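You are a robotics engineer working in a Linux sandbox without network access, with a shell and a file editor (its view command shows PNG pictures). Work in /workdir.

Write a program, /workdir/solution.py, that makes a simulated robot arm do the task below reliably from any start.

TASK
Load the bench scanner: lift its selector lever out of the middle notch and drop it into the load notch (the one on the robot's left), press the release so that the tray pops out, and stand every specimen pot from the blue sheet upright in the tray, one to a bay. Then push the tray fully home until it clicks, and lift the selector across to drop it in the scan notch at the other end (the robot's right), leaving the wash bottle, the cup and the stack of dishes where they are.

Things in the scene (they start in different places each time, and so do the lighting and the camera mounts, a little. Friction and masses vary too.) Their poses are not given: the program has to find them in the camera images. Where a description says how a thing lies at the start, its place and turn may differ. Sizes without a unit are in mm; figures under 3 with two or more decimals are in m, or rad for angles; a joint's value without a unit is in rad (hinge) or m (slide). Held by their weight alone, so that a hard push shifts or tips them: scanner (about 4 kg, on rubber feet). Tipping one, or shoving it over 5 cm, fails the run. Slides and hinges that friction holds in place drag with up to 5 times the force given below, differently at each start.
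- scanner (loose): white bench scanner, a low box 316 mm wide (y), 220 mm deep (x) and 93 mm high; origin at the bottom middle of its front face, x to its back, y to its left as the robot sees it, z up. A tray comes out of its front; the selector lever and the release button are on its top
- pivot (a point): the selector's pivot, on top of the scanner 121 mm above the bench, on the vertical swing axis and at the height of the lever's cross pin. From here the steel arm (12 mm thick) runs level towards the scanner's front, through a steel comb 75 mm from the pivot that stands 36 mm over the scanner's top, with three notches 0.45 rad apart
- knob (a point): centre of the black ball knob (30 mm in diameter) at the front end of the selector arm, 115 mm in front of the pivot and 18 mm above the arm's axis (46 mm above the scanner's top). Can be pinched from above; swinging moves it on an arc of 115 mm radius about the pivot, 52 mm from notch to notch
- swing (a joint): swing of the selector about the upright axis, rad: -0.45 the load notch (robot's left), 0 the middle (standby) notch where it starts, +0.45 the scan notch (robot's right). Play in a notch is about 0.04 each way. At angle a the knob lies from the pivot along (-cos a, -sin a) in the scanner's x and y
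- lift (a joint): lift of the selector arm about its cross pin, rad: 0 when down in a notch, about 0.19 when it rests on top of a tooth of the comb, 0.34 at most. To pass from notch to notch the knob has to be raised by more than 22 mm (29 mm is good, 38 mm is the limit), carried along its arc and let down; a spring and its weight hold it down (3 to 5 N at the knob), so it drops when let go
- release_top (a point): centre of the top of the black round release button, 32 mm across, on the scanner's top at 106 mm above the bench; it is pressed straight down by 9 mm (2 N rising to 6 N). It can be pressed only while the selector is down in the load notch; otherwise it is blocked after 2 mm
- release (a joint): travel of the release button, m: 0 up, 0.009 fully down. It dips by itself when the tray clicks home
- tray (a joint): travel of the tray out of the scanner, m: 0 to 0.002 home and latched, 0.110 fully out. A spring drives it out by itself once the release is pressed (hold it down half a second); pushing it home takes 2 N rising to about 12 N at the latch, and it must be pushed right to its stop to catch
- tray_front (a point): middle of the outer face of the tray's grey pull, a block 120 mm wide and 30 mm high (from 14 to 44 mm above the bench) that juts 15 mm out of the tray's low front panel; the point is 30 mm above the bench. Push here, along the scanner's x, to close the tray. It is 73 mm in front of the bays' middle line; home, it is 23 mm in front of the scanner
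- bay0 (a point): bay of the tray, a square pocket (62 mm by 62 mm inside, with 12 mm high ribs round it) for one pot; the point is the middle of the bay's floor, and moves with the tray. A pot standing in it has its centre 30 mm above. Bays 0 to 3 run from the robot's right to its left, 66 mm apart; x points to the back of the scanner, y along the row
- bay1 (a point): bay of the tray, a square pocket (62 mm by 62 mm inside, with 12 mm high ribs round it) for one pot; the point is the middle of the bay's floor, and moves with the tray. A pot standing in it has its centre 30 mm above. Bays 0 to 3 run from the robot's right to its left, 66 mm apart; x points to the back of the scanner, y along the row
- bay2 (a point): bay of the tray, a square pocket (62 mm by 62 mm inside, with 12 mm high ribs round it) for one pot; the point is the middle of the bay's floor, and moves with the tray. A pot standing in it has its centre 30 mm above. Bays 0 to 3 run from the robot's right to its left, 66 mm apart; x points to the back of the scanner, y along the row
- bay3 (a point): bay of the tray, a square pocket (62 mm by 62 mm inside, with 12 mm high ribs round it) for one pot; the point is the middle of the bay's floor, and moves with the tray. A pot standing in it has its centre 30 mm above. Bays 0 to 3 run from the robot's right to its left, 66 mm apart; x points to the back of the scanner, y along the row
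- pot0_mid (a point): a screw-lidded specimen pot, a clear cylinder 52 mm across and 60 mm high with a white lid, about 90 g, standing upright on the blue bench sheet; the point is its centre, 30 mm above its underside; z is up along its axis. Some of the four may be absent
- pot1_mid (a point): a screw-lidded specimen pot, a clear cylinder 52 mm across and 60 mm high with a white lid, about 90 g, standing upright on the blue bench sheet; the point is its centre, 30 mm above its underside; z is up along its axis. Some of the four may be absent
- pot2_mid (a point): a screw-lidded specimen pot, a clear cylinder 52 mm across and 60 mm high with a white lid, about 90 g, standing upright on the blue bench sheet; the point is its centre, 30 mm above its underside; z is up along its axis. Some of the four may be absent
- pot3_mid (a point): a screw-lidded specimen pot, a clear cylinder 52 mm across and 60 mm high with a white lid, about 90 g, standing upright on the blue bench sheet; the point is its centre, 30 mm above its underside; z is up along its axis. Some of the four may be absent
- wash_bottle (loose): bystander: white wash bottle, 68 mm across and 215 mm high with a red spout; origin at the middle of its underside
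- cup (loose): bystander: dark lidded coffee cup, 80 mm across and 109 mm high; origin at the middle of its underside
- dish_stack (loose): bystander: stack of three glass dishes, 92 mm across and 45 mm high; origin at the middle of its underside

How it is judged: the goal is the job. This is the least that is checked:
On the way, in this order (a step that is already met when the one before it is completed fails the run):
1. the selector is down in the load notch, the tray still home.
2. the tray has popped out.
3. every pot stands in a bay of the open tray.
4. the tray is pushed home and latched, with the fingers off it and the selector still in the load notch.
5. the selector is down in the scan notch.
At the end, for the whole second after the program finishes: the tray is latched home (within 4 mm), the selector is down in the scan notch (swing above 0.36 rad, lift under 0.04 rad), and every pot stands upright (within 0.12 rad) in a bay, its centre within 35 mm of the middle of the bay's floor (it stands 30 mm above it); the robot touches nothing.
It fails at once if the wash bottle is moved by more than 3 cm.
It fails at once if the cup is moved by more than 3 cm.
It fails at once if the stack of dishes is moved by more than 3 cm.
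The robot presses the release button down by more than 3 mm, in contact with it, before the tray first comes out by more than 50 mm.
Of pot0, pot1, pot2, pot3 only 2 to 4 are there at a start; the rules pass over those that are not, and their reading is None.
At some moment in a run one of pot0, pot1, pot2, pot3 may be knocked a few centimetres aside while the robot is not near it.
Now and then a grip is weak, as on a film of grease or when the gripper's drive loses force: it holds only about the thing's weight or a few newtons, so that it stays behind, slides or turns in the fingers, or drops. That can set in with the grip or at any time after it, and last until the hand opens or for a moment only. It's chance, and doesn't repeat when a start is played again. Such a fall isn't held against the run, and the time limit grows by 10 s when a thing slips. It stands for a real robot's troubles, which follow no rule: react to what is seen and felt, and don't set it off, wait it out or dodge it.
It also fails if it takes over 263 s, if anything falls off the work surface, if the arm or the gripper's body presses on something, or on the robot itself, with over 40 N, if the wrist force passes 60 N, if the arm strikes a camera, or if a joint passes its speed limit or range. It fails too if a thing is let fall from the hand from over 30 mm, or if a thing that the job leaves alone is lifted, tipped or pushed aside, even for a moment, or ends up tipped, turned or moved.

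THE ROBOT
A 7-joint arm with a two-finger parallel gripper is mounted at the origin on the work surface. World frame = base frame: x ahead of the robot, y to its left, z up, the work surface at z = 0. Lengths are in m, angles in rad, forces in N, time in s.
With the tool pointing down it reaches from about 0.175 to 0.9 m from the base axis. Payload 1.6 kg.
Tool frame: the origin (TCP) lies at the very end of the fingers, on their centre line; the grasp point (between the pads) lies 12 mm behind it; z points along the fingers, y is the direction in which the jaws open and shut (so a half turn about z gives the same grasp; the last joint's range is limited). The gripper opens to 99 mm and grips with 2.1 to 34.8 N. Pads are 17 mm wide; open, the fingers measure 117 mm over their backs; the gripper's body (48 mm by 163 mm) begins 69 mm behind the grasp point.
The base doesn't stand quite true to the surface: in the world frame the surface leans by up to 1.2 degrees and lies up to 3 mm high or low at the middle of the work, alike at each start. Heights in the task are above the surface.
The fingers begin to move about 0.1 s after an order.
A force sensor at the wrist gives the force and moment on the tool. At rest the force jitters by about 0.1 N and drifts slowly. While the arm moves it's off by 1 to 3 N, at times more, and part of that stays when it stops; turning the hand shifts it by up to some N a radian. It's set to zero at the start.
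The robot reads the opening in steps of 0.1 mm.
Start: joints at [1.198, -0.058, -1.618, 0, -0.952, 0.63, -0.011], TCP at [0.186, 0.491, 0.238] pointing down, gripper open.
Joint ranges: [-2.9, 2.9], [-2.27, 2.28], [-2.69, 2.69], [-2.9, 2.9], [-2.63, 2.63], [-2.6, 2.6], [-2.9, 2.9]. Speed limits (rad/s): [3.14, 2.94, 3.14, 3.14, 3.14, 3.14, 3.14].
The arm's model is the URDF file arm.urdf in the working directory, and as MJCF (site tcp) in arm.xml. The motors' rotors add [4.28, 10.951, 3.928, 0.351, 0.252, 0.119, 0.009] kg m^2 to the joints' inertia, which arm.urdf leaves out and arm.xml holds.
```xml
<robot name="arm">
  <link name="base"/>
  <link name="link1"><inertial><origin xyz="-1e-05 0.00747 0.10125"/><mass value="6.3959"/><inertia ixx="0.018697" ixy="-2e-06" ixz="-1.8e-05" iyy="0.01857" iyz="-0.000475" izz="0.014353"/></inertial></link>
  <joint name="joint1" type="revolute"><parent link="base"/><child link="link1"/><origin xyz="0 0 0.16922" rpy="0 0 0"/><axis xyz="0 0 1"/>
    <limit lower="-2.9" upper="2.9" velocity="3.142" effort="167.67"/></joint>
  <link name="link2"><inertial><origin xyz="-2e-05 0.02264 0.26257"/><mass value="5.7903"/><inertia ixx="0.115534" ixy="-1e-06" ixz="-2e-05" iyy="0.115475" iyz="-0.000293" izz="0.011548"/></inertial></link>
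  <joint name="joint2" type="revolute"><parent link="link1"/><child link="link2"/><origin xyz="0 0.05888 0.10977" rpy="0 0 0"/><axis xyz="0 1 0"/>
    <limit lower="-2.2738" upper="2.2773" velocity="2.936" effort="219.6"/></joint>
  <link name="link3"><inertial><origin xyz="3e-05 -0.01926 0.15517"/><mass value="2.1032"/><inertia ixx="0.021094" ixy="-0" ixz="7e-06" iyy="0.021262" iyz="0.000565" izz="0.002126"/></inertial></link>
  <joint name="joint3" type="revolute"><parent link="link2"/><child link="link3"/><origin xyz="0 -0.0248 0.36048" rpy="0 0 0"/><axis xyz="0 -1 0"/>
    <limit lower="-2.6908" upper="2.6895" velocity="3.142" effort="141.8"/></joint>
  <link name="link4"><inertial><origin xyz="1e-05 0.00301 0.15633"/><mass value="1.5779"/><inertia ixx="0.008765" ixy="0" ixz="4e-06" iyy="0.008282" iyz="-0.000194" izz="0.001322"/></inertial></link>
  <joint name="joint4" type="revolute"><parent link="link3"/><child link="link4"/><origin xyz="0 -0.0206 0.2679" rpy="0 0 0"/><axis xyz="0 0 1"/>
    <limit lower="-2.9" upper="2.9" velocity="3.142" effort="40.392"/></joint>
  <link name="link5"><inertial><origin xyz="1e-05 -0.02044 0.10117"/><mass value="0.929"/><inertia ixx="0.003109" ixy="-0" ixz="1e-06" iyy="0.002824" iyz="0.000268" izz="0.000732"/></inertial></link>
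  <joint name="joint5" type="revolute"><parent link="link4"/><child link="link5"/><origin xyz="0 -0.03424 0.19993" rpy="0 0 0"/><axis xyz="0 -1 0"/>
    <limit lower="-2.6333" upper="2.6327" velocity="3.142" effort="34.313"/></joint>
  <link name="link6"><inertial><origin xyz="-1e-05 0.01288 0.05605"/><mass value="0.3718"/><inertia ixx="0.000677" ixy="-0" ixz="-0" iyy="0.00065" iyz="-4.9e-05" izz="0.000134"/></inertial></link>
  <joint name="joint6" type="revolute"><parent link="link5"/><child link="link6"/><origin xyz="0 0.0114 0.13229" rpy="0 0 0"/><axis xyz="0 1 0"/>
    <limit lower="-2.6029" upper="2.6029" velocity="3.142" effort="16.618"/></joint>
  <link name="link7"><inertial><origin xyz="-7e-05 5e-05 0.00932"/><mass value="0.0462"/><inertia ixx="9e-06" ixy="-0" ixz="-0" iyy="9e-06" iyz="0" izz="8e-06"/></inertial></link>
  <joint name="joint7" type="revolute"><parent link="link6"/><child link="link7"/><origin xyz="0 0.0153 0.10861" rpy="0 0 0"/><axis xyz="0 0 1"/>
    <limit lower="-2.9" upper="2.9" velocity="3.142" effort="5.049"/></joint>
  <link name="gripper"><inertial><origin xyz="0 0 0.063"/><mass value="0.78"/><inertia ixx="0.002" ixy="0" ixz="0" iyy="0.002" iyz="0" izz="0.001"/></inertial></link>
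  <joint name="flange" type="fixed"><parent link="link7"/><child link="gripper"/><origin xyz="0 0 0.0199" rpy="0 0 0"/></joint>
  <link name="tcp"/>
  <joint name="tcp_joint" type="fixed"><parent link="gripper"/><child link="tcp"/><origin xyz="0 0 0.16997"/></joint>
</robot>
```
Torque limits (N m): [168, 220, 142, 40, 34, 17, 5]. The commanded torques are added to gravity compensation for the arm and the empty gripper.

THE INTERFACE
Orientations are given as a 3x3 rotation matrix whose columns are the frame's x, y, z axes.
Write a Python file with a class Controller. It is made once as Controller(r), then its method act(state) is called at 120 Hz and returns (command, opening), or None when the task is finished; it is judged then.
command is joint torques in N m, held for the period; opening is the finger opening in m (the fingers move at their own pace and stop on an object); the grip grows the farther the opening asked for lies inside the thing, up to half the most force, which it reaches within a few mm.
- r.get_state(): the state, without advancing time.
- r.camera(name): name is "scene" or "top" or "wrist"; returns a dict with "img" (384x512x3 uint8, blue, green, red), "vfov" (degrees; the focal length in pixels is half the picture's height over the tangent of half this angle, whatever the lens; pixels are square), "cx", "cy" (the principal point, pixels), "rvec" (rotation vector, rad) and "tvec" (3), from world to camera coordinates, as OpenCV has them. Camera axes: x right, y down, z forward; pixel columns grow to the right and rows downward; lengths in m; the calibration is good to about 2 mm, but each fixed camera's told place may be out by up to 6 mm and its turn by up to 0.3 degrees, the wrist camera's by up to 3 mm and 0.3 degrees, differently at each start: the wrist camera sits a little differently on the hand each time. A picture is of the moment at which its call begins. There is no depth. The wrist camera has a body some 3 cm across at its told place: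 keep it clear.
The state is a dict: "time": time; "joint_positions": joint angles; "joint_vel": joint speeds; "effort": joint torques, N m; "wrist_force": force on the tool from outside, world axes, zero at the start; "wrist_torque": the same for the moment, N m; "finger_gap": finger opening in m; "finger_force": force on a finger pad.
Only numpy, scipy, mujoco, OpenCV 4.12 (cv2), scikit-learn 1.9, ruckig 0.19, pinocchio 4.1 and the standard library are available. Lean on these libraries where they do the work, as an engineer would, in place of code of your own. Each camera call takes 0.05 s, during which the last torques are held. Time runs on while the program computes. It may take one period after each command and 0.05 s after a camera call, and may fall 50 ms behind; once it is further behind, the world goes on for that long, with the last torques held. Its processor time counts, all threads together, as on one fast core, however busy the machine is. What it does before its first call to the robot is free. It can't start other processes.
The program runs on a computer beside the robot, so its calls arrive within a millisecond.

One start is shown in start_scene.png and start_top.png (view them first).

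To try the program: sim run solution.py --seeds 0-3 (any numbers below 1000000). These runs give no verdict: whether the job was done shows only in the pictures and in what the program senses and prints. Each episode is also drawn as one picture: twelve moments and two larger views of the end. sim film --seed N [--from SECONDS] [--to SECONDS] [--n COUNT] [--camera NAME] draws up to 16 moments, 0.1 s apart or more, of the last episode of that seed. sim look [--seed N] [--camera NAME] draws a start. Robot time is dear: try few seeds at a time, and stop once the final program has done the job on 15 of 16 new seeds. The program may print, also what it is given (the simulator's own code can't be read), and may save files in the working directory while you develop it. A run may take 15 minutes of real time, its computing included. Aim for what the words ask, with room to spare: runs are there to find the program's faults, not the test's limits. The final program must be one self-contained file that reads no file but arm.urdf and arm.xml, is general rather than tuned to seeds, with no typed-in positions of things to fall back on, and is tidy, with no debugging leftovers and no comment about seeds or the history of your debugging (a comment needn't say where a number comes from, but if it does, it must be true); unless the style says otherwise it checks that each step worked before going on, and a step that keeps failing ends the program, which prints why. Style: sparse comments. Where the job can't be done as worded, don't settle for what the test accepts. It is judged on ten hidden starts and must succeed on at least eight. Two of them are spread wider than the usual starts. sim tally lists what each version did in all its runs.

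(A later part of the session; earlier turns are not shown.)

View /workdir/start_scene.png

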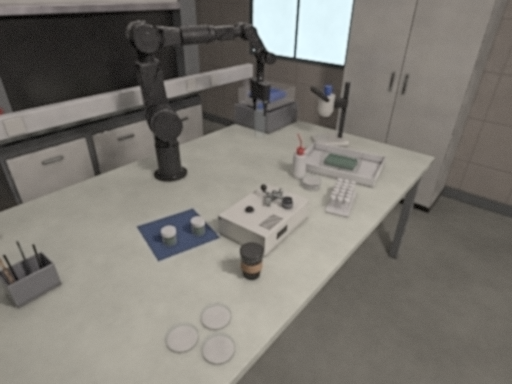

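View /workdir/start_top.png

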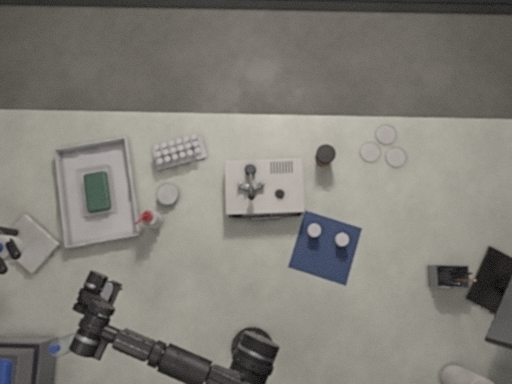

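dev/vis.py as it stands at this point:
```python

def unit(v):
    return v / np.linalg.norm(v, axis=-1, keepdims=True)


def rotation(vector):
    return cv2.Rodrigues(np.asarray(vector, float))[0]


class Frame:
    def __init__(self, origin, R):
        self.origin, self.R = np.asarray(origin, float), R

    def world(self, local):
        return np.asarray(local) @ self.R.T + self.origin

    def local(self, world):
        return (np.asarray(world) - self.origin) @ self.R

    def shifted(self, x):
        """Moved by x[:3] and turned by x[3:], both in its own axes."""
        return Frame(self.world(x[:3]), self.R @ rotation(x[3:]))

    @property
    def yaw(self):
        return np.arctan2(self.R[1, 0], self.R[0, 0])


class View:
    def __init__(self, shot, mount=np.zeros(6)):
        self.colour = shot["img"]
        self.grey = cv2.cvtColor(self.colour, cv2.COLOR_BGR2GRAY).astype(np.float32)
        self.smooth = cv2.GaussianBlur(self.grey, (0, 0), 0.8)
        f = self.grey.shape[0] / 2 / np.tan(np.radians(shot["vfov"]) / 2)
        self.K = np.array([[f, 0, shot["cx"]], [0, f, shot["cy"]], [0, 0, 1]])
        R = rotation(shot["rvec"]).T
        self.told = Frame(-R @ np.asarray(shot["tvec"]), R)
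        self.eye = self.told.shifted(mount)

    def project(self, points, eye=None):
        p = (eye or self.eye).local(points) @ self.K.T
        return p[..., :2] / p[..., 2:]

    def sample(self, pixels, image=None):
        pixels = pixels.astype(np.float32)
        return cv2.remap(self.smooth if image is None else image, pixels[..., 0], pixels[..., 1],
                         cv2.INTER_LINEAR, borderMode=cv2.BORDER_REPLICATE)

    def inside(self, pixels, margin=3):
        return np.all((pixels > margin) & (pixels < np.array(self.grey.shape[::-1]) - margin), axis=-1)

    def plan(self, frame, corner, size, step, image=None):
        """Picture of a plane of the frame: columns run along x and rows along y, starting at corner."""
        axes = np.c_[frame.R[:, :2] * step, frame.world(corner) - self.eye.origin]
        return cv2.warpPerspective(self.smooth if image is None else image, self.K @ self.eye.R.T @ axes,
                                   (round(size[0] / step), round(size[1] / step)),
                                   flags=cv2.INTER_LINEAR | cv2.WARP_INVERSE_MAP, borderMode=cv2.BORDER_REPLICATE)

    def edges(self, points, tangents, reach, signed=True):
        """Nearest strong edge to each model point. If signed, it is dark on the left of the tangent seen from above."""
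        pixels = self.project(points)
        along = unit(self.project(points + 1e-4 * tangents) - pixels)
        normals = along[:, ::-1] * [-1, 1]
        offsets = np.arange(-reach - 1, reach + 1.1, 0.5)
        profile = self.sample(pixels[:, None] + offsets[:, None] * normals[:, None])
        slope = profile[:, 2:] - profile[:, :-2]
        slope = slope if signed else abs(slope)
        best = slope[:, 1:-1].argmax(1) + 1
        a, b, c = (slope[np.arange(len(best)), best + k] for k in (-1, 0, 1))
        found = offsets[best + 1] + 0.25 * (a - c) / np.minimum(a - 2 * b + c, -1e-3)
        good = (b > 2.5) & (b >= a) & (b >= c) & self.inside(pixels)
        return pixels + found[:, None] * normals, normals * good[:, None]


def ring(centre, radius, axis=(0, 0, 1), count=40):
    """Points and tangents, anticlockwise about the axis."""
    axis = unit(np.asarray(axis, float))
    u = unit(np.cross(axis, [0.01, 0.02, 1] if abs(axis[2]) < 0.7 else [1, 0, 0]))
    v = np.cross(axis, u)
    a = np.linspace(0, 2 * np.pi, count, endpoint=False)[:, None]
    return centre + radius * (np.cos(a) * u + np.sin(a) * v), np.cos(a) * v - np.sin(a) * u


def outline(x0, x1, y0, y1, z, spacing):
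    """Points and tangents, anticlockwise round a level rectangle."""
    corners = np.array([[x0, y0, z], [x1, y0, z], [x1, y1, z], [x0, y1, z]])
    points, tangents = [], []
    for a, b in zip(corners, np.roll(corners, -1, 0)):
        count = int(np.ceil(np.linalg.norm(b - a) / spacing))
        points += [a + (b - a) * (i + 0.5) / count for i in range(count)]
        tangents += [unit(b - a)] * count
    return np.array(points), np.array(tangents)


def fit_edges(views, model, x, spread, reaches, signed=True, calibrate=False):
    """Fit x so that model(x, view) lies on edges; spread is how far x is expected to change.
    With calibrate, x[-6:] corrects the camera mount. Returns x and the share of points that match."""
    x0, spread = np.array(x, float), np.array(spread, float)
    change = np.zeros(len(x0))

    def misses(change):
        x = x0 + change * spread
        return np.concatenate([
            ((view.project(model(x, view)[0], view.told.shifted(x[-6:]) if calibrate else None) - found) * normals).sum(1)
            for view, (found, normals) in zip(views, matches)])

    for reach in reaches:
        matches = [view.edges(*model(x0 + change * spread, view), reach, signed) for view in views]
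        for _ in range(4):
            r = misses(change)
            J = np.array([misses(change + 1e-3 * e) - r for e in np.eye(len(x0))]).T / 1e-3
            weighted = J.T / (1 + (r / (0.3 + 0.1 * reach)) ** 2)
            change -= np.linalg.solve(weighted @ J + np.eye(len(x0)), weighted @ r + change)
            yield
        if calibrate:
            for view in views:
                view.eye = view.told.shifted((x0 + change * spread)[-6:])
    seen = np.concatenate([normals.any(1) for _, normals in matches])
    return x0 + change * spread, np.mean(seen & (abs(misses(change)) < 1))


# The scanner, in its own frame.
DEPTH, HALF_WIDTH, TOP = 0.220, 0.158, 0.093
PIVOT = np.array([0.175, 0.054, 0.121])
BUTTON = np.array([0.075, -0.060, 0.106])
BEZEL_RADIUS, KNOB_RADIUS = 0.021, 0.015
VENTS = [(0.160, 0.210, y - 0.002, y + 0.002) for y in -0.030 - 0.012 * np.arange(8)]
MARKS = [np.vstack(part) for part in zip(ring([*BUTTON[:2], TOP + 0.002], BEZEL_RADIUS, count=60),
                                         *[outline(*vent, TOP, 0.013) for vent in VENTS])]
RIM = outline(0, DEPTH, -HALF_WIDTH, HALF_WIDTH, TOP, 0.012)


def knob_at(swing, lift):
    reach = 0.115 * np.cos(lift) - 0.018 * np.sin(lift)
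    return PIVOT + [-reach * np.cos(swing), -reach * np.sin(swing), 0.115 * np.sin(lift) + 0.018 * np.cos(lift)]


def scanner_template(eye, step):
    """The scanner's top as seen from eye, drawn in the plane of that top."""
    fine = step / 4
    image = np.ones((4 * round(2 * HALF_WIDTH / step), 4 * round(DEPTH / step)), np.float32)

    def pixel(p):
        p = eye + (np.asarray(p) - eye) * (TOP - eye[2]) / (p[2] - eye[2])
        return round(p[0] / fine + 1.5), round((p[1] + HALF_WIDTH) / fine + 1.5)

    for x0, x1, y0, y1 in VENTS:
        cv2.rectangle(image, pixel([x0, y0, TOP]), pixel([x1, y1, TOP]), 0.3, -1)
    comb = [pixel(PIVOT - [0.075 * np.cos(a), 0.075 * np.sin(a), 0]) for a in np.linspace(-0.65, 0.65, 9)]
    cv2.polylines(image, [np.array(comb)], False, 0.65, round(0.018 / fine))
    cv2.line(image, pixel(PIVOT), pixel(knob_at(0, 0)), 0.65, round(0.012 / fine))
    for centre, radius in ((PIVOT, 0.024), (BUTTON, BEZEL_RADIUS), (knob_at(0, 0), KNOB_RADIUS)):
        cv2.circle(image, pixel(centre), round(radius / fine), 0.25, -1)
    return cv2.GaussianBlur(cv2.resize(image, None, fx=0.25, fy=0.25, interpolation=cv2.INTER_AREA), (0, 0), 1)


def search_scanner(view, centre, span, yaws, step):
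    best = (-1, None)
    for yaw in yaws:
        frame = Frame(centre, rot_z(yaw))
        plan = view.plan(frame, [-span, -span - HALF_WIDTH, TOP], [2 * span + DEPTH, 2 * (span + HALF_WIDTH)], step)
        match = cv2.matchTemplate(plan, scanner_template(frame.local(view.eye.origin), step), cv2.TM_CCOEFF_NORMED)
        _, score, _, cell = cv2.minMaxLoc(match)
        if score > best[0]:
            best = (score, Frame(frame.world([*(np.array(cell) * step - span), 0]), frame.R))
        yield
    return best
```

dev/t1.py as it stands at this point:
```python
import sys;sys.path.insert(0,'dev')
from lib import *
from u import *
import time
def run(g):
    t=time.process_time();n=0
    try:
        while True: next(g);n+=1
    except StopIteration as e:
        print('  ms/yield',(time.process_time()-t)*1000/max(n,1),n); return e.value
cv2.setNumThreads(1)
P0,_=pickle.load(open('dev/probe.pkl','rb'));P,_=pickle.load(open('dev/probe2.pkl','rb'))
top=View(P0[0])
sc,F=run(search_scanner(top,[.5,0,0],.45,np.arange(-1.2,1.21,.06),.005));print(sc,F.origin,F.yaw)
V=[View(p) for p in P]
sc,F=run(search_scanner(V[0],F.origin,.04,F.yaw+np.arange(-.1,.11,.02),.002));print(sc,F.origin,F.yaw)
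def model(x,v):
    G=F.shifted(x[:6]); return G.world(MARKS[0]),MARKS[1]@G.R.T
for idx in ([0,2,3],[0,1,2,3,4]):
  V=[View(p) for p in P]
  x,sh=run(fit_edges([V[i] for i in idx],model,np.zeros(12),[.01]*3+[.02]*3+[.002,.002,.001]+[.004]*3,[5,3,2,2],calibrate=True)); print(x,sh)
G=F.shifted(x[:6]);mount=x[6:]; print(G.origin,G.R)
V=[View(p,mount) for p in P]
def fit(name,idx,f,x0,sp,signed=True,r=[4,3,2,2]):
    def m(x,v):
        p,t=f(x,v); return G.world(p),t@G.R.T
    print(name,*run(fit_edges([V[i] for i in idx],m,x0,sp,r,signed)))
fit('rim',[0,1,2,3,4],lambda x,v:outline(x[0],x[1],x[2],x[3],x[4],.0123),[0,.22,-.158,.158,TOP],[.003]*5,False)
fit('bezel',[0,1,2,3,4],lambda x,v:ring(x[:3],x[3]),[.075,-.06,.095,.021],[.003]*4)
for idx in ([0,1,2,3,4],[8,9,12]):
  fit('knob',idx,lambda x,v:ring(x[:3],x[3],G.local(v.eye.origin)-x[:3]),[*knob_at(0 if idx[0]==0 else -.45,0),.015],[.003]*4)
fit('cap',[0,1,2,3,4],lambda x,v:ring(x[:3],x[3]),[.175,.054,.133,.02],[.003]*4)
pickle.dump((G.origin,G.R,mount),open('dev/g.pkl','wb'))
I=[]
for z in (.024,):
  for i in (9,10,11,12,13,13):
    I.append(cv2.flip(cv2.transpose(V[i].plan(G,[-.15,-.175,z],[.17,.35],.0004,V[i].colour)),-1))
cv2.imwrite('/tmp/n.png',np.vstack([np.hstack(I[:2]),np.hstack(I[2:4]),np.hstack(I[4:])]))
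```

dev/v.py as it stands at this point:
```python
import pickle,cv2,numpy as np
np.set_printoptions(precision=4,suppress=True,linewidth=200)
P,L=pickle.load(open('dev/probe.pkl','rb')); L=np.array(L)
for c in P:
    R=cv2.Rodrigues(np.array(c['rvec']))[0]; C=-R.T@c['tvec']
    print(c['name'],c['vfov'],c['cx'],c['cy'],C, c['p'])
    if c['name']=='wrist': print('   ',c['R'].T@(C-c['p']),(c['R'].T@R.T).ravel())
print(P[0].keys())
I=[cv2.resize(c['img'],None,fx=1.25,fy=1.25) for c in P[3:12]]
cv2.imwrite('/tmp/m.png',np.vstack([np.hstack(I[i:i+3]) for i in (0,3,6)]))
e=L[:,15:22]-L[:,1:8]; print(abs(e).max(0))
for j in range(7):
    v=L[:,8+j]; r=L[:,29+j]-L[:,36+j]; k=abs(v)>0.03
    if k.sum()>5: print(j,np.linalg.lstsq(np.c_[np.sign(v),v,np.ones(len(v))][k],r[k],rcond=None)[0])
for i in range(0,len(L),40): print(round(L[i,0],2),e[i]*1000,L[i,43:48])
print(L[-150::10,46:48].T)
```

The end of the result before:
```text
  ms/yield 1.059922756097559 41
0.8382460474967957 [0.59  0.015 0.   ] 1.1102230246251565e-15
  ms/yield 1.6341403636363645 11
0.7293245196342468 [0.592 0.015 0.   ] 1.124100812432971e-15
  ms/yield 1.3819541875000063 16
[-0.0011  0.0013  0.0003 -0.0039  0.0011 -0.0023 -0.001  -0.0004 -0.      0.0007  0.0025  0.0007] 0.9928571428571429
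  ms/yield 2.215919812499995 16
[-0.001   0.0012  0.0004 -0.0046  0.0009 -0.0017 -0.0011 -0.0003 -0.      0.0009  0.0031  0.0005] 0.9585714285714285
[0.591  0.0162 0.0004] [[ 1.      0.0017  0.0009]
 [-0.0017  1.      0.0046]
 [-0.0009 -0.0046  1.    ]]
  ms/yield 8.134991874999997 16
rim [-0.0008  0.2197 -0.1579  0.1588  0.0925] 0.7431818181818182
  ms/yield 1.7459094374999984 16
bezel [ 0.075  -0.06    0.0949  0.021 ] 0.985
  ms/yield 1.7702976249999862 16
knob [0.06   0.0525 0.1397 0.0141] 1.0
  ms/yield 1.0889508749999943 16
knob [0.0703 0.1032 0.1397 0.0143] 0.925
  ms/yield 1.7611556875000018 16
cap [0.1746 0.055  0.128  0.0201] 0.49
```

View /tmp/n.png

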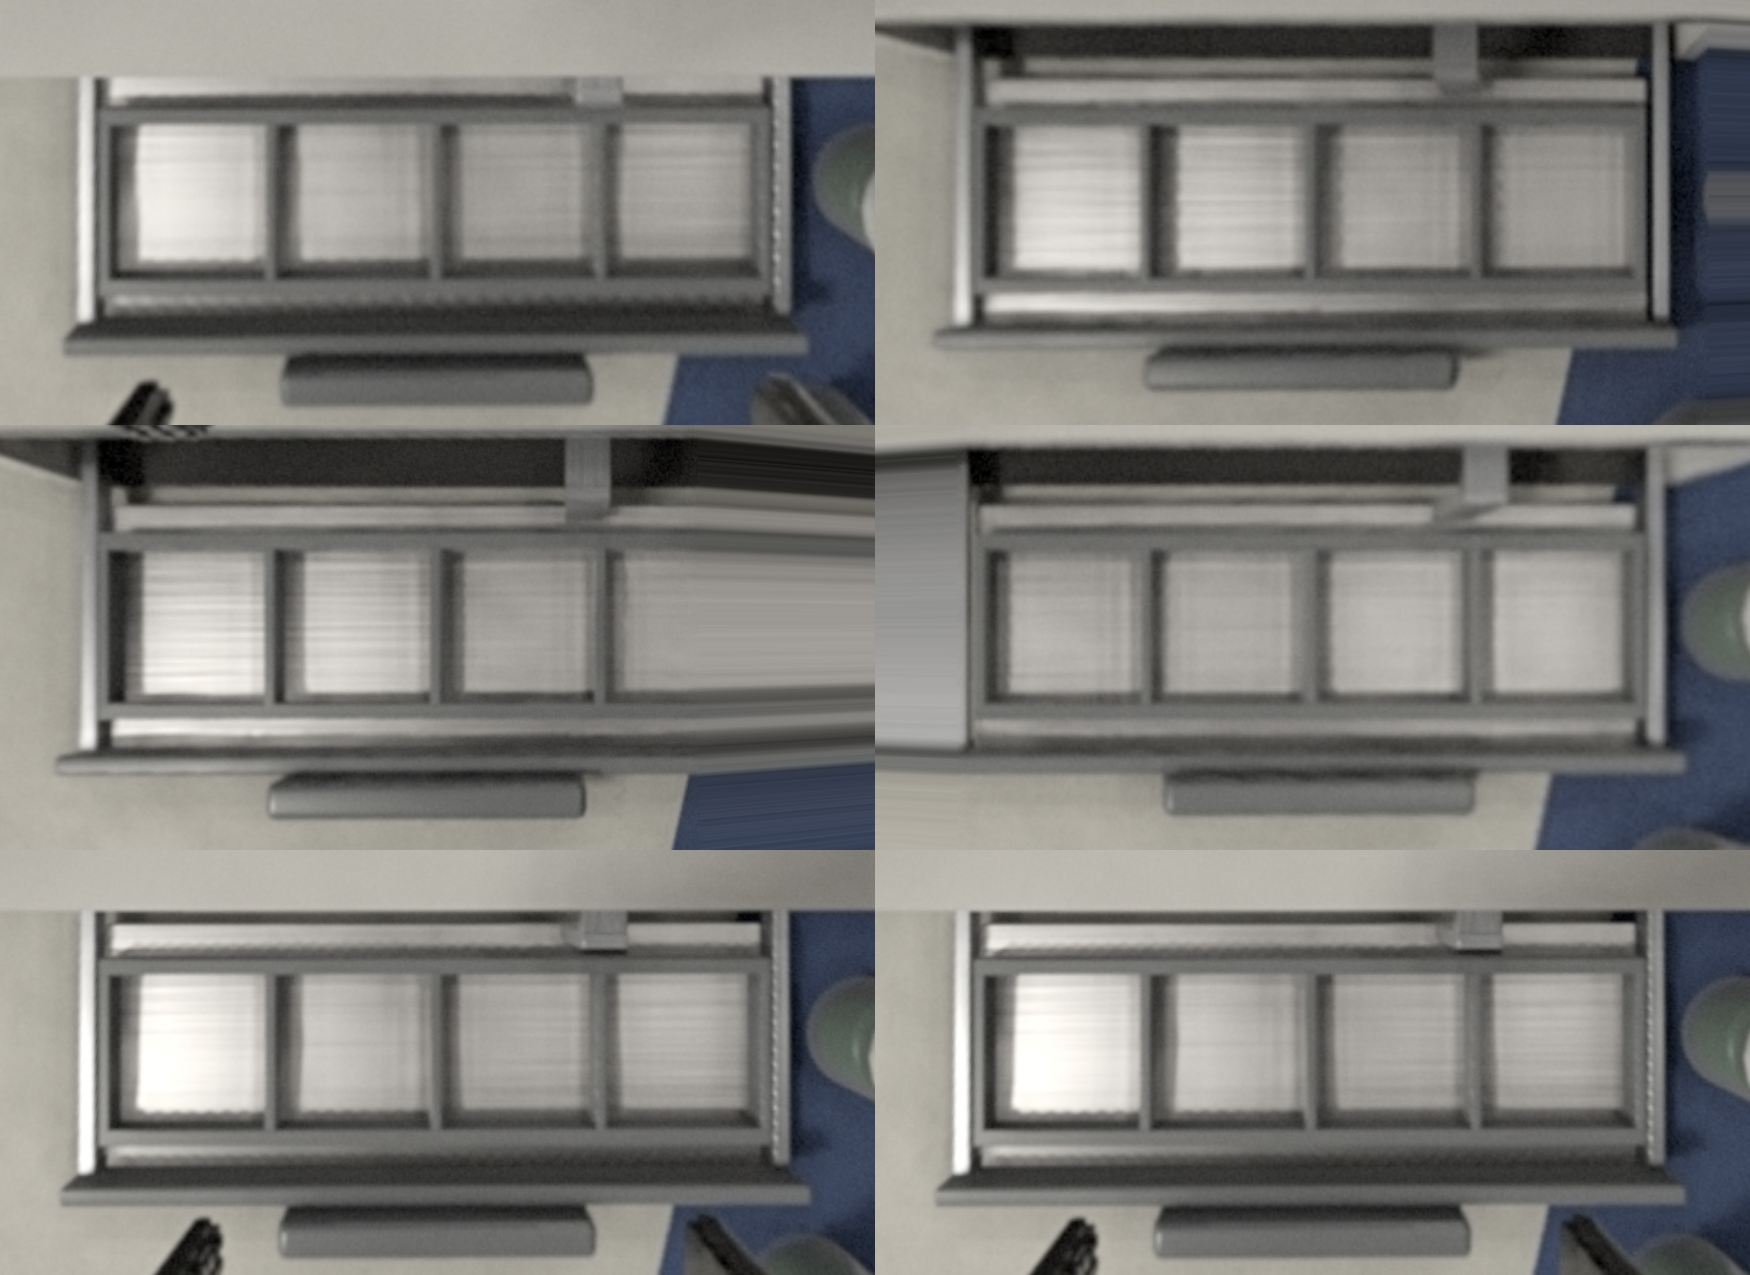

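```bash
cd /workdir && python - <<'E'
s=open('dev/vis.py').read()
s=s.replace("PIVOT = np.array([0.175, 0.054, 0.121])","PIVOT = np.array([0.175, 0.0535, 0.121])")
s=s.replace("""        slope = profile[:, 2:] - profile[:, :-2]
        slope = slope if signed else abs(slope)
""","""        light = profile ** 2  # the lens blurs light, not grey values
        slope = (light[:, 2:] - light[:, :-2]) / (2 * profile.max(1, keepdims=True) + 1)
        slope = slope if signed else abs(slope)
""").replace("(b > 2.5)","(b > 1.8)")
s+='''
def find_scanner(views, frame, mount=None):
    """Refine the scanner's frame, and the camera mount too if one is given."""
    def model(x, view):
        moved = frame.shifted(x[:6])
        return moved.world(MARKS[0]), MARKS[1] @ moved.R.T

    if mount is None:
        x, share = yield from fit_edges(views, model, np.zeros(6), [0.005, 0.005, 1e-5, 1e-5, 1e-5, 0.02], [5, 2, 2])
    else:
        spread = [0.01] * 3 + [0.02] * 3 + [0.002, 0.002, 0.0003] + [0.003] * 3
        x, share = yield from fit_edges(views, model, np.r_[np.zeros(6), mount], spread, [5, 4, 3, 2], calibrate=True)
    return frame.shifted(x[:6]), x[6:], share


def find_lever(view, scanner):
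    """The selector's swing and lift, or None."""
    def model(x, view):
        centre = scanner.world(knob_at(*x))
        return ring(centre, KNOB_RADIUS, view.eye.origin - centre)

    def contrast(x):
        centre, points = scanner.world(knob_at(*x)), model(x, view)[0]
        inner, outer = view.sample(view.project(centre + (points - centre) * [[[0.8]], [[1.2]]]))
        return np.mean(np.log((outer + 10) / (inner + 10)))

    guesses = []
    for lift in (0, 0.1, 0.19):
        guesses += [(contrast((swing, lift)), swing, lift) for swing in np.arange(-0.52, 0.53, 0.026)]
        yield
    x, share = yield from fit_edges([view], model, max(guesses)[1:], [0.05, 0.1], [4, 3, 2])
    return x if share > 0.6 else None


def find_travel(view, scanner):
    """How far the tray is out, from the outline of its pull; None if the pull is not seen."""
    step, near = 0.0005, -0.150
    plan = np.log(view.plan(scanner, [near, -0.08, PULL_TOP], [0.145, 0.16], step) + 10)
    fronts = np.arange(14, 262)
    ahead = np.percentile(plan[50:270, fronts - 5] - plan[50:270, fronts + 5], 25, axis=0)
    sides = [cv2.blur((plan[out] - plan[inner])[None], (16, 1))[0, fronts + 12] for out, inner in ((30, 50), (290, 270))]
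    score = np.minimum(ahead, 2 * np.maximum(*sides)) + np.minimum(*sides).clip(max=0.2)
    front = fronts[score.argmax()]
    slope = np.diff(np.exp(2 * plan[50:270, front - 6:front + 7]).mean(0))
    return -(near + (front - 5.5 + slope.argmin()) * step) + PULL_FACE if score.max() > 0.1 else None


def circle_scores(plan, radius):
    """For each pixel, how well the edges at that radius follow a circle: 1 for a whole one, about 0 for none."""
    gx, gy = (cv2.Sobel(plan, cv2.CV_32F, *d) / 8 for d in ((1, 0), (0, 1)))
    norm = gx * gx + gy * gy + 1.5 ** 2
    y, x = np.mgrid[-int(radius) - 3:int(radius) + 4, -int(radius) - 3:int(radius) + 4]
    band = np.exp(-0.5 * (np.hypot(x, y) - radius) ** 2 / 0.7 ** 2)
    angle = 2 * np.arctan2(y, x)
    return (cv2.filter2D((gx * gx - gy * gy) / norm, -1, band * np.cos(angle))
            + cv2.filter2D(2 * gx * gy / norm, -1, band * np.sin(angle))) / band.sum()


def find_discs(view, bench, centre, span, height, radius, step, least):
    """Level discs near centre, best first, as (place on the bench, median colour)."""
    corner, size = np.r_[np.asarray(centre)[:2] - span, height], [2 * span] * 2
    scores = circle_scores(view.plan(bench, corner, size, step), radius / step)
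    discs = []
    while scores.max() > least:
        cell = cv2.minMaxLoc(scores)[3]
        place = corner + [cell[0] * step, cell[1] * step, 0]
        pixels = view.project(bench.world(ring(place, 0.6 * radius)[0]))
        if view.inside(pixels).all():
            discs.append((place, np.median(view.sample(pixels[None], view.colour)[0], axis=0), scores.max()))
        cv2.circle(scores, cell, round(1.5 * radius / step), 0, -1)
    return discs

'''
s=s.replace("RIM = outline(0, DEPTH, -HALF_WIDTH, HALF_WIDTH, TOP, 0.012)\n","PULL_FACE, PULL_TOP = -0.023, 0.044\n")
open('dev/vis.py','w').write(s)
E
cat dev/core.py dev/vis.py > dev/lib.py; sed -n '1,11p' dev/t1.py > dev/t2.py; cat >> dev/t2.py <<'E'
P0,_=pickle.load(open('dev/probe.pkl','rb'));P,_=pickle.load(open('dev/probe2.pkl','rb'))
V=[View(p) for p in P]
G,mount,sh=run(find_scanner([V[i] for i in (0,2,3)],Frame([.592,.015,0],np.eye(3)),np.zeros(6)));print(G.origin,G.R,mount,sh)
V=[View(p,mount) for p in P];V0=[View(p,mount if p['name']=='wrist' else np.zeros(6)) for p in P0]
for i in (0,1,2,3,4,5,8): print(i,run(find_lever(V[i],G)))
for i in (2,4,8,9,10,11,12,13): print(i,G.local(V[i].eye.origin),find_travel(V[i],G))
for i in (3,4,5,7): print(i,G.local(V0[i].eye.origin),find_travel(V0[i],G))
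def fit(name,vs,f,x0,sp,signed=True,r=[4,3,2,2]):
    def m(x,v):
        p,t=f(x,v); return G.world(p),t@G.R.T
    print(name,*run(fit_edges(vs,m,x0,sp,r,signed)))
fit('knob',V[:5],lambda x,v:ring(x[:3],x[3],G.local(v.eye.origin)-x[:3]),[*knob_at(0,0),.015],[.003]*4)
print(find_discs(V0[0],G,[0,-.3],.3,.06,.026,.003,.3))
print(find_discs(V0[0],G,[0,-.3],.3,.109,.04,.003,.3))
for i in (3,4,6,7,8,9):
    t=time.time();D=find_discs(V0[i],G,[-.1,-.27],.2,.06,.026,.0015,.25);print(i,time.time()-t,D)
for d in D:
    fit('lid',[V0[8],V0[9]],lambda x,v:ring(x[:3],x[3],[0,0,-1]),[*d[0],.026],[.003]*4)
    fit('lid',[V0[8]],lambda x,v:ring(x[:3],.026,[0,0,-1]),[*d[0]],[.003]*3)
E
python dev/t2.py | grep -v ms/y
```

```text
[0.5904 0.0163 0.0018] [[ 1.      0.0018  0.0059]
 [-0.0018  1.      0.0058]
 [-0.0059 -0.0058  1.    ]] [-0.0005 -0.0003 -0.      0.0004  0.001   0.0003] 0.9809523809523809
0 [ 0.0084 -0.0124]
1 [ 0.0107 -0.0097]
2 [ 0.0148 -0.0829]
3 [-0.0092 -0.0423]
4 [ 0.008  -0.0123]
5 [ 0.0125 -0.0141]
8 [-0.4363  0.0066]
2 [0.0905 0.0642 0.399 ] 0.0002499999999999933
4 [ 0.0254 -0.0439  0.3981] 0.0007499999999999937
8 [0.1698 0.0046 0.3991] 0.09625
9 [0.0398 0.0044 0.3684] 0.09475
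10 [-0.0658 -0.0853  0.3973] 0.09675
11 [-0.0654 -0.0508  0.2974] 0.09775
12 [-0.0695  0.064   0.3981] 0.09725
13 [0.0103 0.0048 0.2982] 0.09475
3 [-0.0608 -0.0125  0.4977] 0.003249999999999996
4 [-0.0102  0.0182  0.3982] 0.0012499999999999942
5 [0.04   0.0184 0.3685] 0.0002499999999999933
7 [-0.1001  0.0939  0.3981] 0.007249999999999986
knob [0.06   0.0522 0.1392 0.0145] 0.995
[(array([-0.171, -0.159,  0.06 ]), array([160., 161., 164.]), np.float64(0.9892246401569014)), (array([-0.06 , -0.186,  0.06 ]), array([167., 169., 173.]), np.float64(0.9878085574519715)), (array([-0.177, -0.273,  0.06 ]), array([165., 167., 171.]), np.float64(0.9874590483733948)), (array([-0.078, -0.306,  0.06 ]), array([165. , 166.5, 170. ]), np.float64(0.9857983013283328)), (array([ 0.081, -0.063,  0.06 ]), array([68.5, 70.5, 73. ]), np.float64(0.9460435401082824)), (array([ 0.192, -0.102,  0.06 ]), array([126.5, 129. , 133. ]), np.float64(0.5645342982434772)), (array([ 0.192, -0.051,  0.06 ]), array([132., 135., 138.]), np.float64(0.5105656088689757)), (array([-0.051, -0.234,  0.06 ]), array([58.5, 40.5, 34. ]), np.float64(0.4952787189852958)), (array([ 0.201, -0.003,  0.06 ]), array([161.5, 165. , 169. ]), np.float64(0.4308199262506958)), (array([ 0.189, -0.225,  0.06 ]), array([50., 50., 52.]), np.float64(0.42311683239825576)), (array([-0.06, -0.36,  0.06]), array([62.5, 48. , 45. ]), np.float64(0.416054265636015)), (array([-0.165, -0.318,  0.06 ]), array([55.5, 40. , 35. ]), np.float64(0.41478974067180674)), (array([-0.045, -0.099,  0.06 ]), array([144., 150., 154.]), np.float64(0.4091324367652504)), (array([ 0.195, -0.585,  0.06 ]), array([143. , 146.5, 149.5]), np.float64(0.3799242736901039)), (array([ 0.201, -0.501,  0.06 ]), array([143., 145., 148.]), np.float64(0.3787041460408805)), (array([ 0.276, -0.555,  0.06 ]), array([144.5, 147. , 150. ]), np.float64(0.3741560962730144)), (array([ 0.111, -0.261,  0.06 ]), array([133. , 138.5, 143. ]), np.float64(0.36768079579324836)), (array([-0.198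, -0.108,  0.06 ]), array([69. , 51.5, 45. ]), np.float64(0.3611525139852585)), (array([ 0.204, -0.144,  0.06 ]), array([159., 162., 166.]), np.float64(0.33678254032545535)), (array([-0.231, -0.294,  0.06 ]), array([76. , 55.5, 48. ]), np.float64(0.33103288840670486)), (array([ 0.03 , -0.135,  0.06 ]), array([161., 165., 169.]), np.float64(0.32752220665735804)), (array([ 0.219, -0.333,  0.06 ]), array([108. , 112.5, 116. ]), np.float64(0.32031153572251275)), (array([-0.216, -0.21 ,  0.06 ]), array([76. , 56. , 48.5]), np.float64(0.3154331012590536)), (array([ 0.249, -0.261,  0.06 ]), array([136., 142., 146.]), np.float64(0.30739487155950684)), (array([ 0.039, -0.192,  0.06 ]), array([ 95.5, 100. , 104. ]), np.float64(0.30292487642365096))]
[(array([ 0.168, -0.231,  0.109]), array([49., 49., 51.]), np.float64(0.9435127923426789)), (array([ 0.195, -0.48 ,  0.109]), array([144., 147., 150.]), np.float64(0.6414506608663293)), (array([-0.075, -0.315,  0.109]), array([84., 70., 68.]), np.float64(0.6320483971387145)), (array([ 0.273, -0.546,  0.109]), array([144., 147., 150.]), np.float64(0.6205078846128315)), (array([-0.06 , -0.168,  0.109]), array([108.5,  99.5,  98.5]), np.float64(0.5608366362421887)), (array([ 0.177, -0.585,  0.109]), array([142. , 145.5, 148.5]), np.float64(0.5415810824736199)), (array([-0.186, -0.138,  0.109]), array([75., 61., 57.]), np.float64(0.528491873266065)), (array([ 0.192, -0.312,  0.109]), array([106.5, 111.5, 116. ]), np.float64(0.5273037381262534)), (array([-0.18 , -0.255,  0.109]), array([123. , 116.5, 116. ]), np.float64(0.433022889583263)), (array([ 0.039, -0.195,  0.109]), array([ 96.5, 101.5, 104.5]), np.float64(0.41128596446665777)), (array([ 0.177, -0.015,  0.109]), array([155. , 158.5, 162.5]), np.float64(0.3825203989121897)), (array([ 0.078, -0.048,  0.109]), array([159.5, 162.5, 167. ]), np.float64(0.37559919512203827)), (array([ 0.186, -0.117,  0.109]), array([151. , 154.5, 158. ]), np.float64(0.3742005723857081)), (array([ 0.03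 , -0.12 ,  0.109]), array([160., 163., 168.]), np.float64(0.34008074319216663))]
3 0.011859893798828125 [(array([-0.1695, -0.1565,  0.06  ]), array([155.5, 162. , 164.5]), np.float64(0.9724353319344303)), (array([-0.0585, -0.182 ,  0.06  ]), array([153., 160., 162.]), np.float64(0.9695492747894374)), (array([-0.1725, -0.2705,  0.06  ]), array([151., 157., 160.]), np.float64(0.9527008462308366)), (array([-0.0765, -0.302 ,  0.06  ]), array([141., 148., 150.]), np.float64(0.8295009244233587)), (array([-0.033 , -0.0875,  0.06  ]), array([137. , 146.5, 149.5]), np.float64(0.33966438841141156)), (array([-0.1755, -0.1025,  0.06  ]), array([84., 62., 52.]), np.float64(0.3221049057670382)), (array([-0.1965, -0.2015,  0.06  ]), array([83. , 62. , 52.5]), np.float64(0.30350295634930124)), (array([-0.1245, -0.287 ,  0.06  ]), array([65.5, 47.5, 40. ]), np.float64(0.2915605614359549)), (array([-0.036, -0.26 ,  0.06 ]), array([73., 54., 46.]), np.float64(0.2670875250680059)), (array([-0.111, -0.071,  0.06 ]), array([144., 153., 156.]), np.float64(0.2630288674723572))]
4 0.011350631713867188 [(array([-0.0585, -0.1835,  0.06  ]), array([154., 161., 163.]), np.float64(0.9128785436243743)), (array([-0.1695, -0.1565,  0.06  ]), array([154., 161., 164.]), np.float64(0.9089594817957611)), (array([-0.0345, -0.077 ,  0.06  ]), array([141. , 151. , 153.5]), np.float64(0.3129377377829573)), (array([-0.243, -0.236,  0.06 ]), array([135., 144., 147.]), np.float64(0.29730436930556925)), (array([-0.1875, -0.206 ,  0.06  ]), array([81., 61., 51.]), np.float64(0.28998809786367885)), (array([-0.2685, -0.1865,  0.06  ]), array([31., 34., 35.]), np.float64(0.2868715569883567)), (array([-0.027, -0.131,  0.06 ]), array([77., 58., 49.]), np.float64(0.2776782185408719)), (array([ 0.0255, -0.149 ,  0.06  ]), array([128., 135., 137.]), np.float64(0.26186409220984347)), (array([-0.27  , -0.2645,  0.06  ]), array([132., 141., 144.]), np.float64(0.2571698576620075))]
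6 0.010007381439208984 [(array([-0.1695, -0.1565,  0.06  ]), array([151., 158., 161.]), np.float64(0.9027469212017754)), (array([-0.0585, -0.1835,  0.06  ]), array([122.5, 128.5, 130.5]), np.float64(0.8750674740681577)), (array([-0.2385, -0.17  ,  0.06  ]), array([135., 145., 148.]), np.float64(0.29891460138795983)), (array([-0.1965, -0.2015,  0.06  ]), array([79., 59., 50.]), np.float64(0.29173433251446834)), (array([-0.1725, -0.1025,  0.06  ]), array([83., 62., 52.]), np.float64(0.2822921251369631)), (array([-0.0555, -0.0785,  0.06  ]), array([134.5, 143.5, 146. ]), np.float64(0.2791763428257976))]
7 0.011068105697631836 [(array([-0.1695, -0.1565,  0.06  ]), array([158. , 165. , 167.5]), np.float64(0.8971905585277085)), (array([-0.06  , -0.1835,  0.06  ]), array([147.5, 154.5, 156.5]), np.float64(0.8761661145135415)), (array([ 0.0345, -0.158 ,  0.06  ]), array([150., 158., 160.]), np.float64(0.44516712821787213)), (array([-0.267, -0.203,  0.06 ]), array([32.5, 34.5, 35. ]), np.float64(0.3940656153931093)), (array([-0.2025, -0.2   ,  0.06  ]), array([83., 62., 52.]), np.float64(0.3862847832919236)), (array([ 0.099 , -0.0755,  0.06  ]), array([47. , 50. , 50.5]), np.float64(0.37616781313487657)), (array([-0.159, -0.221,  0.06 ]), array([68.5, 87.5, 78. ]), np.float64(0.3710545317771434)), (array([ 0.0105, -0.218 ,  0.06  ]), array([117.5, 126.5, 129. ]), np.float64(0.3356991739425315)), (array([-0.027, -0.071,  0.06 ]), array([126.5, 135. , 137. ]), np.float64(0.3302759792023835)), (array([-0.1095, -0.2   ,  0.06  ]), array([84., 63., 54.]), np.float64(0.3174140647956924)), (array([ 0.087, -0.146,  0.06 ]), array([55. , 57.5, 58.5]), np.float64(0.29223260935430456)), (array([-0.0165, -0.1505,  0.06  ]), array([80.5, 60.5, 52. ]), np.float64(0.26607667844264526)), (array([ 0.033, -0.098,  0.06 ]), array([142. , 148. , 149.5]), np.float64(0.2525621193902426))]
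8 0.012001991271972656 [(array([-0.0585, -0.1865,  0.06  ]), array([184., 192., 195.]), np.float64(0.9802768890925762)), (array([-0.1695, -0.1595,  0.06  ]), array([186. , 193.5, 196. ]), np.float64(0.9787606391167497)), (array([-0.1725, -0.272 ,  0.06  ]), array([182., 190., 193.]), np.float64(0.9772094153408595)), (array([-0.0765, -0.3065,  0.06  ]), array([183., 190., 193.]), np.float64(0.9758012807195683)), (array([-0.144 , -0.3185,  0.06  ]), array([70.5, 52. , 44. ]), np.float64(0.5473814125564594)), (array([-0.0435, -0.2375,  0.06  ]), array([67. , 48.5, 40. ]), np.float64(0.506009523075708)), (array([-0.0495, -0.3485,  0.06  ]), array([72.5, 53.5, 46. ]), np.float64(0.4616553984997883)), (array([-0.138, -0.221,  0.06 ]), array([66.5, 47. , 38.5]), np.float64(0.4085665673579285)), (array([-0.186, -0.224,  0.06 ]), array([107.,  81.,  70.]), np.float64(0.38128856036088815)), (array([-0.0465, -0.1235,  0.06  ]), array([167. , 177.5, 180.5]), np.float64(0.3451708056244283)), (array([-0.207 , -0.3065,  0.06  ]), array([108.,  81.,  69.]), np.float64(0.3195155070939338)), (array([-0.105 , -0.1595,  0.06  ]), array([113.5,  93.5,  85. ]), np.float64(0.31502862006964966)), (array([-0.222, -0.152,  0.06 ]), array([172., 183., 187.]), np.float64(0.2836480186425197)), (array([-0.0915, -0.239 ,  0.06  ]), array([106.,  80.,  68.]), np.float64(0.25123876429456277))]
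9 0.011907577514648438 [(array([-0.1725, -0.2735,  0.06  ]), array([199., 207., 210.]), np.float64(0.9664904247144489)), (array([-0.0585, -0.1865,  0.06  ]), array([204., 212., 215.]), np.float64(0.9607409076514452)), (array([-0.0765, -0.308 ,  0.06  ]), array([202., 210., 213.]), np.float64(0.9442523578985238)), (array([-0.168 , -0.1595,  0.06  ]), array([207.5, 215.5, 218.5]), np.float64(0.8763319605928397)), (array([-0.138, -0.314,  0.06 ]), array([79., 59., 50.]), np.float64(0.5379595666378955)), (array([-0.0435, -0.2405,  0.06  ]), array([80. , 58.5, 48. ]), np.float64(0.494011313810205)), (array([-0.054 , -0.3485,  0.06  ]), array([87.5, 65. , 54.5]), np.float64(0.42700374865595836)), (array([-0.1365, -0.224 ,  0.06  ]), array([75.5, 54.5, 45. ]), np.float64(0.4141661282644943)), (array([-0.2685, -0.4565,  0.06  ]), array([48.5, 51.5, 52.5]), np.float64(0.3833259439123231)), (array([-0.258, -0.215,  0.06 ]), array([184., 196., 200.]), np.float64(0.295522023008481)), (array([-0.234 , -0.1325,  0.06  ]), array([188. , 200. , 203.5]), np.float64(0.27942213757476214)), (array([-0.0885, -0.245 ,  0.06  ]), array([122. ,  93.5,  80. ]), np.float64(0.27446859385864475)), (array([-0.1095, -0.1685,  0.06  ]), array([133. , 112.5, 104.5]), np.float64(0.27194816463715016)), (array([-0.2685, -0.3965,  0.06  ]), array([176. , 187.5, 191. ]), np.float64(0.25983988372007644))]
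lid [-0.173  -0.273   0.0584  0.0254] 0.9625
lid [-0.1735 -0.2726  0.056 ] 0.975
lid [-0.059  -0.1854  0.0576  0.0255] 1.0
lid [-0.0591 -0.1846  0.0553] 1.0
lid [-0.0761 -0.3074  0.0596  0.0252] 1.0
lid [-0.0765 -0.3074  0.0542] 1.0
lid [-0.1702 -0.1587  0.0577  0.0255] 1.0
lid [-0.1705 -0.1582  0.0567] 1.0
lid [-0.1366 -0.3138  0.0598  0.0274] 0.0125
lid [-0.1362 -0.3155  0.0597] 0.05
lid [-0.0435 -0.2405  0.06    0.026 ] 0.0
lid [-0.0435 -0.2405  0.06  ] 0.0
lid [-0.054  -0.3485  0.06    0.026 ] 0.0
lid [-0.054  -0.3485  0.06  ] 0.0
lid [-0.1372 -0.2247  0.06    0.0255] 0.0125
lid [-0.1368 -0.2253  0.0598] 0.025
lid [-0.268  -0.4575  0.0584  0.028 ] 0.15
lid [-0.2689 -0.4581  0.0612] 0.075
lid [-0.2583 -0.2164  0.0599  0.0258] 0.125
lid [-0.2574 -0.2179  0.0588] 0.1
lid [-0.2335 -0.1311  0.0604  0.025 ] 0.1125
lid [-0.234  -0.1325  0.06  ] 0.0
lid [-0.0891 -0.2432  0.0601  0.0253] 0.225
lid [-0.0899 -0.2431  0.0614] 0.175
lid [-0.1106 -0.1674  0.0602  0.0253] 0.15
lid [-0.1119 -0.1673  0.0608] 0.075
lid [-0.268  -0.3979  0.0604  0.0252] 0.1125
lid [-0.2682 -0.3965  0.0598] 0.05
```

```bash
cd /workdir && sed -n '1,15p' dev/t2.py > dev/t3.py; cat >> dev/t3.py <<'E'
I=[V[i].plan(G,[-.15,-.08,.044],[.145,.16],.0005) for i in (9,10,13)]+[V0[i].plan(G,[-.15,-.08,.044],[.145,.16],.0005) for i in (3,4,7)]
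cv2.imwrite('/tmp/m.png',np.hstack(I))
print(I[1][160,20:90].round(),I[1][30,20:90].round(),I[1][50,20:90].round())
E
python dev/t3.py | grep -v ms/y
```

View /tmp/m.png

```text
[0.5904 0.0163 0.0018] [[ 1.      0.0018  0.0059]
 [-0.0018  1.      0.0058]
 [-0.0059 -0.0058  1.    ]] [-0.0005 -0.0003 -0.      0.0004  0.001   0.0003] 0.9809523809523809
[150. 150. 150. 150. 150. 150. 150. 150. 150. 150. 150. 149. 147. 143. 139. 132. 123. 115. 108. 104. 102. 102. 103. 105. 106. 107. 107. 107. 106. 106. 105. 105. 104. 103. 101. 100.  97.  95.  91.
  87.  83.  79.  74.  69.  63.  58.  53.  51.  50.  53.  58.  65.  73.  80.  86.  90.  92.  93.  92.  91.  87.  83.  78.  74.  71.  68.  68.  69.  71.  74.] [150. 150. 150. 150. 150. 150. 151. 151. 150. 150. 149. 148. 148. 147. 146. 144. 142. 141. 140. 139. 139. 138. 137. 136. 135. 134. 133. 132. 131. 131. 130. 130. 131. 130. 130. 128. 126. 122. 117.
 109. 100.  92.  83.  78.  73.  72.  72.  74.  76.  80.  83.  87.  90.  92.  94.  96.  96.  95.  94.  90.  86.  82.  78.  74.  70.  67.  65.  65.  64.  65.] [144. 144. 144. 144. 143. 143. 142. 142. 142. 142. 142. 142. 141. 138. 133. 127. 118. 109. 102.  96.  93.  91.  91.  92.  93.  94.  95.  96.  97.  97.  97.  97.  97.  97.  97.  97.  96.  95.  92.
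  89.  85.  82.  77.  72.  67.  61.  57.  53.  53.  55.  59.  65.  71.  77.  82.  87.  89.  89.  88.  86.  83.  78.  74.  71.  67.  65.  63.  62.  61.  60.]
[ WARN:0@0.311] global loadsave.cpp:1063 imwrite_ Unsupported depth image for selected encoder is fallbacked to CV_8U.
```

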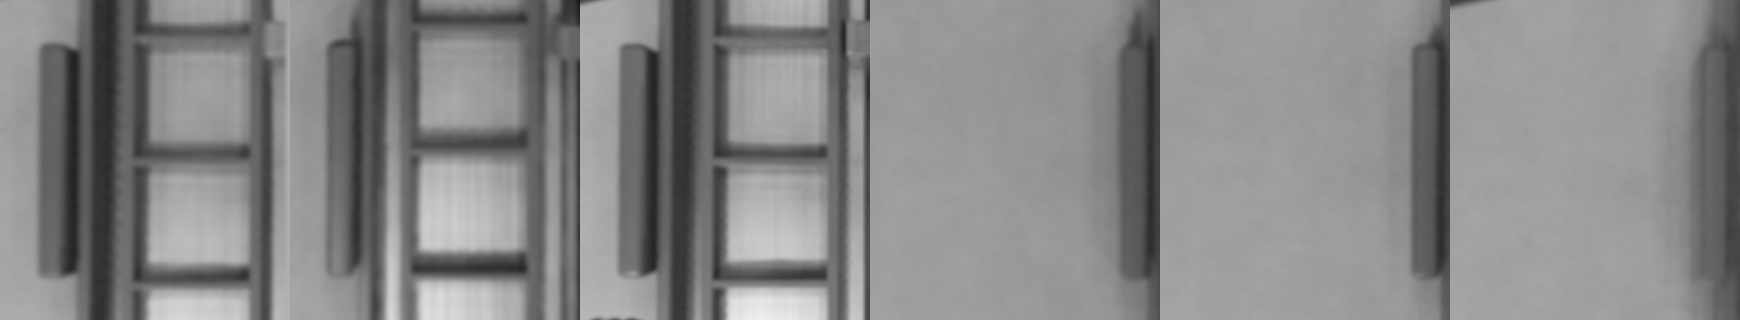

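```bash
cd /workdir && python - <<'E'
s=open('dev/vis.py').read()
a=s.index("def find_travel"); b=s.index("def circle_scores")
s=s[:a]+'''def find_travel(view, scanner):
    """How far the tray is out, from the outline of its pull; None if the pull is not seen."""
    step = 0.001
    plan = np.log(view.plan(scanner, [PULL_FACE - 0.120, -0.08, PULL_TOP], [0.14, 0.16], step) + 10)
    fronts = np.arange(7, 126)
    ahead = np.percentile(plan[28:132, fronts - 3] - plan[28:132, fronts + 3], 25, axis=0)
    beside = plan[[14, 146]].mean(0) - plan[[27, 133]].mean(0)
    score = np.minimum(ahead, 2 * beside[fronts + 5])
    if score.max() < 0.08:
        return None
    first = np.argmax(score > 0.5 * score.max())
    return 0.120 - step * fronts[first + ahead[first:first + 6].argmax()]


'''+s[b:]
s=s.replace("slope = slope if signed else abs(slope)","slope = np.where(np.reshape(signed, (-1, 1)), slope, abs(slope))")
a=s.index("MARKS ="); b=s.index("PULL_FACE, PULL_TOP")
s=s[:a]+'''MARKS, MARK_TANGENTS = map(np.vstack, zip(
    outline(0, DEPTH, -HALF_WIDTH, HALF_WIDTH, TOP, 0.007),
    ring([*BUTTON[:2], TOP + 0.002], BEZEL_RADIUS),
    *[outline(*vent, TOP, 0.017) for vent in VENTS]))
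DARK_MARKS = (abs(MARKS[:, :2] - [DEPTH / 2, 0]) < [DEPTH / 2 - 0.001, HALF_WIDTH - 0.001]).all(1)
'''+s[b:]
a=s.index("def find_scanner"); b=s.index("def find_lever")
s=s[:a]+'''def fit_scanner(views, frame, calibrate):
    """Refine the scanner's frame. Without calibrate it may only have slid on the bench."""
    def model(x, view):
        moved = frame.shifted(x[:6])
        return moved.world(MARKS), MARK_TANGENTS @ moved.R.T

    if calibrate:
        spread = [0.01] * 3 + [0.02] * 3 + [0.002, 0.002, 0.0002] + [0.002] * 3
    else:
        spread = [0.005, 0.005, 1e-5, 1e-5, 1e-5, 0.02]
    x, share = yield from fit_edges(views, model, np.zeros(len(spread)), spread, [5, 4, 3, 2], DARK_MARKS, calibrate)
    return frame.shifted(x[:6]), x[6:], share


'''+s[b:]
open('dev/vis.py','w').write(s)
E
cat dev/core.py dev/vis.py > dev/lib.py; sed -n '1,11p' dev/t1.py > dev/t3.py; cat >> dev/t3.py <<'E'
P0,_=pickle.load(open('dev/probe.pkl','rb'));P,_=pickle.load(open('dev/probe2.pkl','rb'))
for idx in ((0,2,3),(0,2,4),(1,3,4),(0,4),(2,3),(0,1,2,3,4)):
  V=[View(p) for p in P]
  G,mount,sh=run(fit_scanner([V[i] for i in idx],Frame([.592,.015,0],np.eye(3)),True));print(G.origin,G.R[:,2],G.yaw,mount,sh)
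V=[View(p,mount) for p in P];V0=[View(p,mount if p['name']=='wrist' else np.zeros(6)) for p in P0]
print([find_travel(V[i],G) for i in (2,4,8,9,10,11,12,13)],[find_travel(V0[i],G) for i in (3,4,5,7)])
for i in (0,1,2,3,4,5,8): print(i,run(find_lever(V[i],G)))
E
python dev/t3.py
```

```text
  ms/yield 1.842539562500002 16
[0.5902 0.0165 0.0007] [ 0.0056 -0.0006  1.    ] -0.0009657907194456903 [-0.0009 -0.0008 -0.     -0.0002  0.0025  0.0007] 0.8358974358974359
  ms/yield 1.818462625000003 16
[0.5901 0.0166 0.0008] [ 0.0068 -0.0013  1.    ] -0.001043848963524682 [-0.0008 -0.0007 -0.      0.0002  0.002   0.0007] 0.8923076923076924
  ms/yield 1.8380345624999932 16
[0.5903 0.0166 0.0006] [ 0.005  -0.0014  1.    ] -0.001011268284125169 [-0.0008 -0.0011 -0.     -0.0015  0.0019  0.0006] 0.7871794871794872
  ms/yield 1.2669847499999913 16
[0.5901 0.0167 0.0008] [ 0.0069 -0.0021  1.    ] -0.0009551143696174422 [-0.0007 -0.0009 -0.     -0.0005  0.0018  0.0006] 0.948076923076923
  ms/yield 1.2836916249999997 16
[0.5903 0.0163 0.0005] [0.0048 0.0018 1.    ] -0.0007801170230204932 [-0.0004 -0.0008 -0.     -0.0003  0.0011  0.0004] 0.7711538461538462
  ms/yield 3.0477060624999885 16
[0.5902 0.0166 0.0007] [ 0.0054 -0.0011  1.    ] -0.0011418185935154993 [-0.001  -0.0008 -0.     -0.0001  0.0028  0.0011] 0.82
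[np.float64(0.0), np.float64(0.001999999999999988), np.float64(0.108), np.float64(0.108), np.float64(0.11), np.float64(0.11), np.float64(0.11), np.float64(0.108)] [np.float64(0.001999999999999988), np.float64(0.001999999999999988), np.float64(0.0), np.float64(0.00399999999999999)]
  ms/yield 1.0596555333333295 15
0 [ 0.0007 -0.0197]
  ms/yield 1.031526799999997 15
1 [ 0.0014 -0.0151]
  ms/yield 1.0358448000000002 15
2 [ 0.0079 -0.085 ]
  ms/yield 1.0115020666666623 15
3 [-0.0177 -0.0476]
  ms/yield 1.0385787999999934 15
4 [ 0.0044 -0.0056]
  ms/yield 1.032647466666677 15
5 [ 0.006  -0.0185]
  ms/yield 1.1197595333333272 15
8 [-0.4446  0.0037]
```

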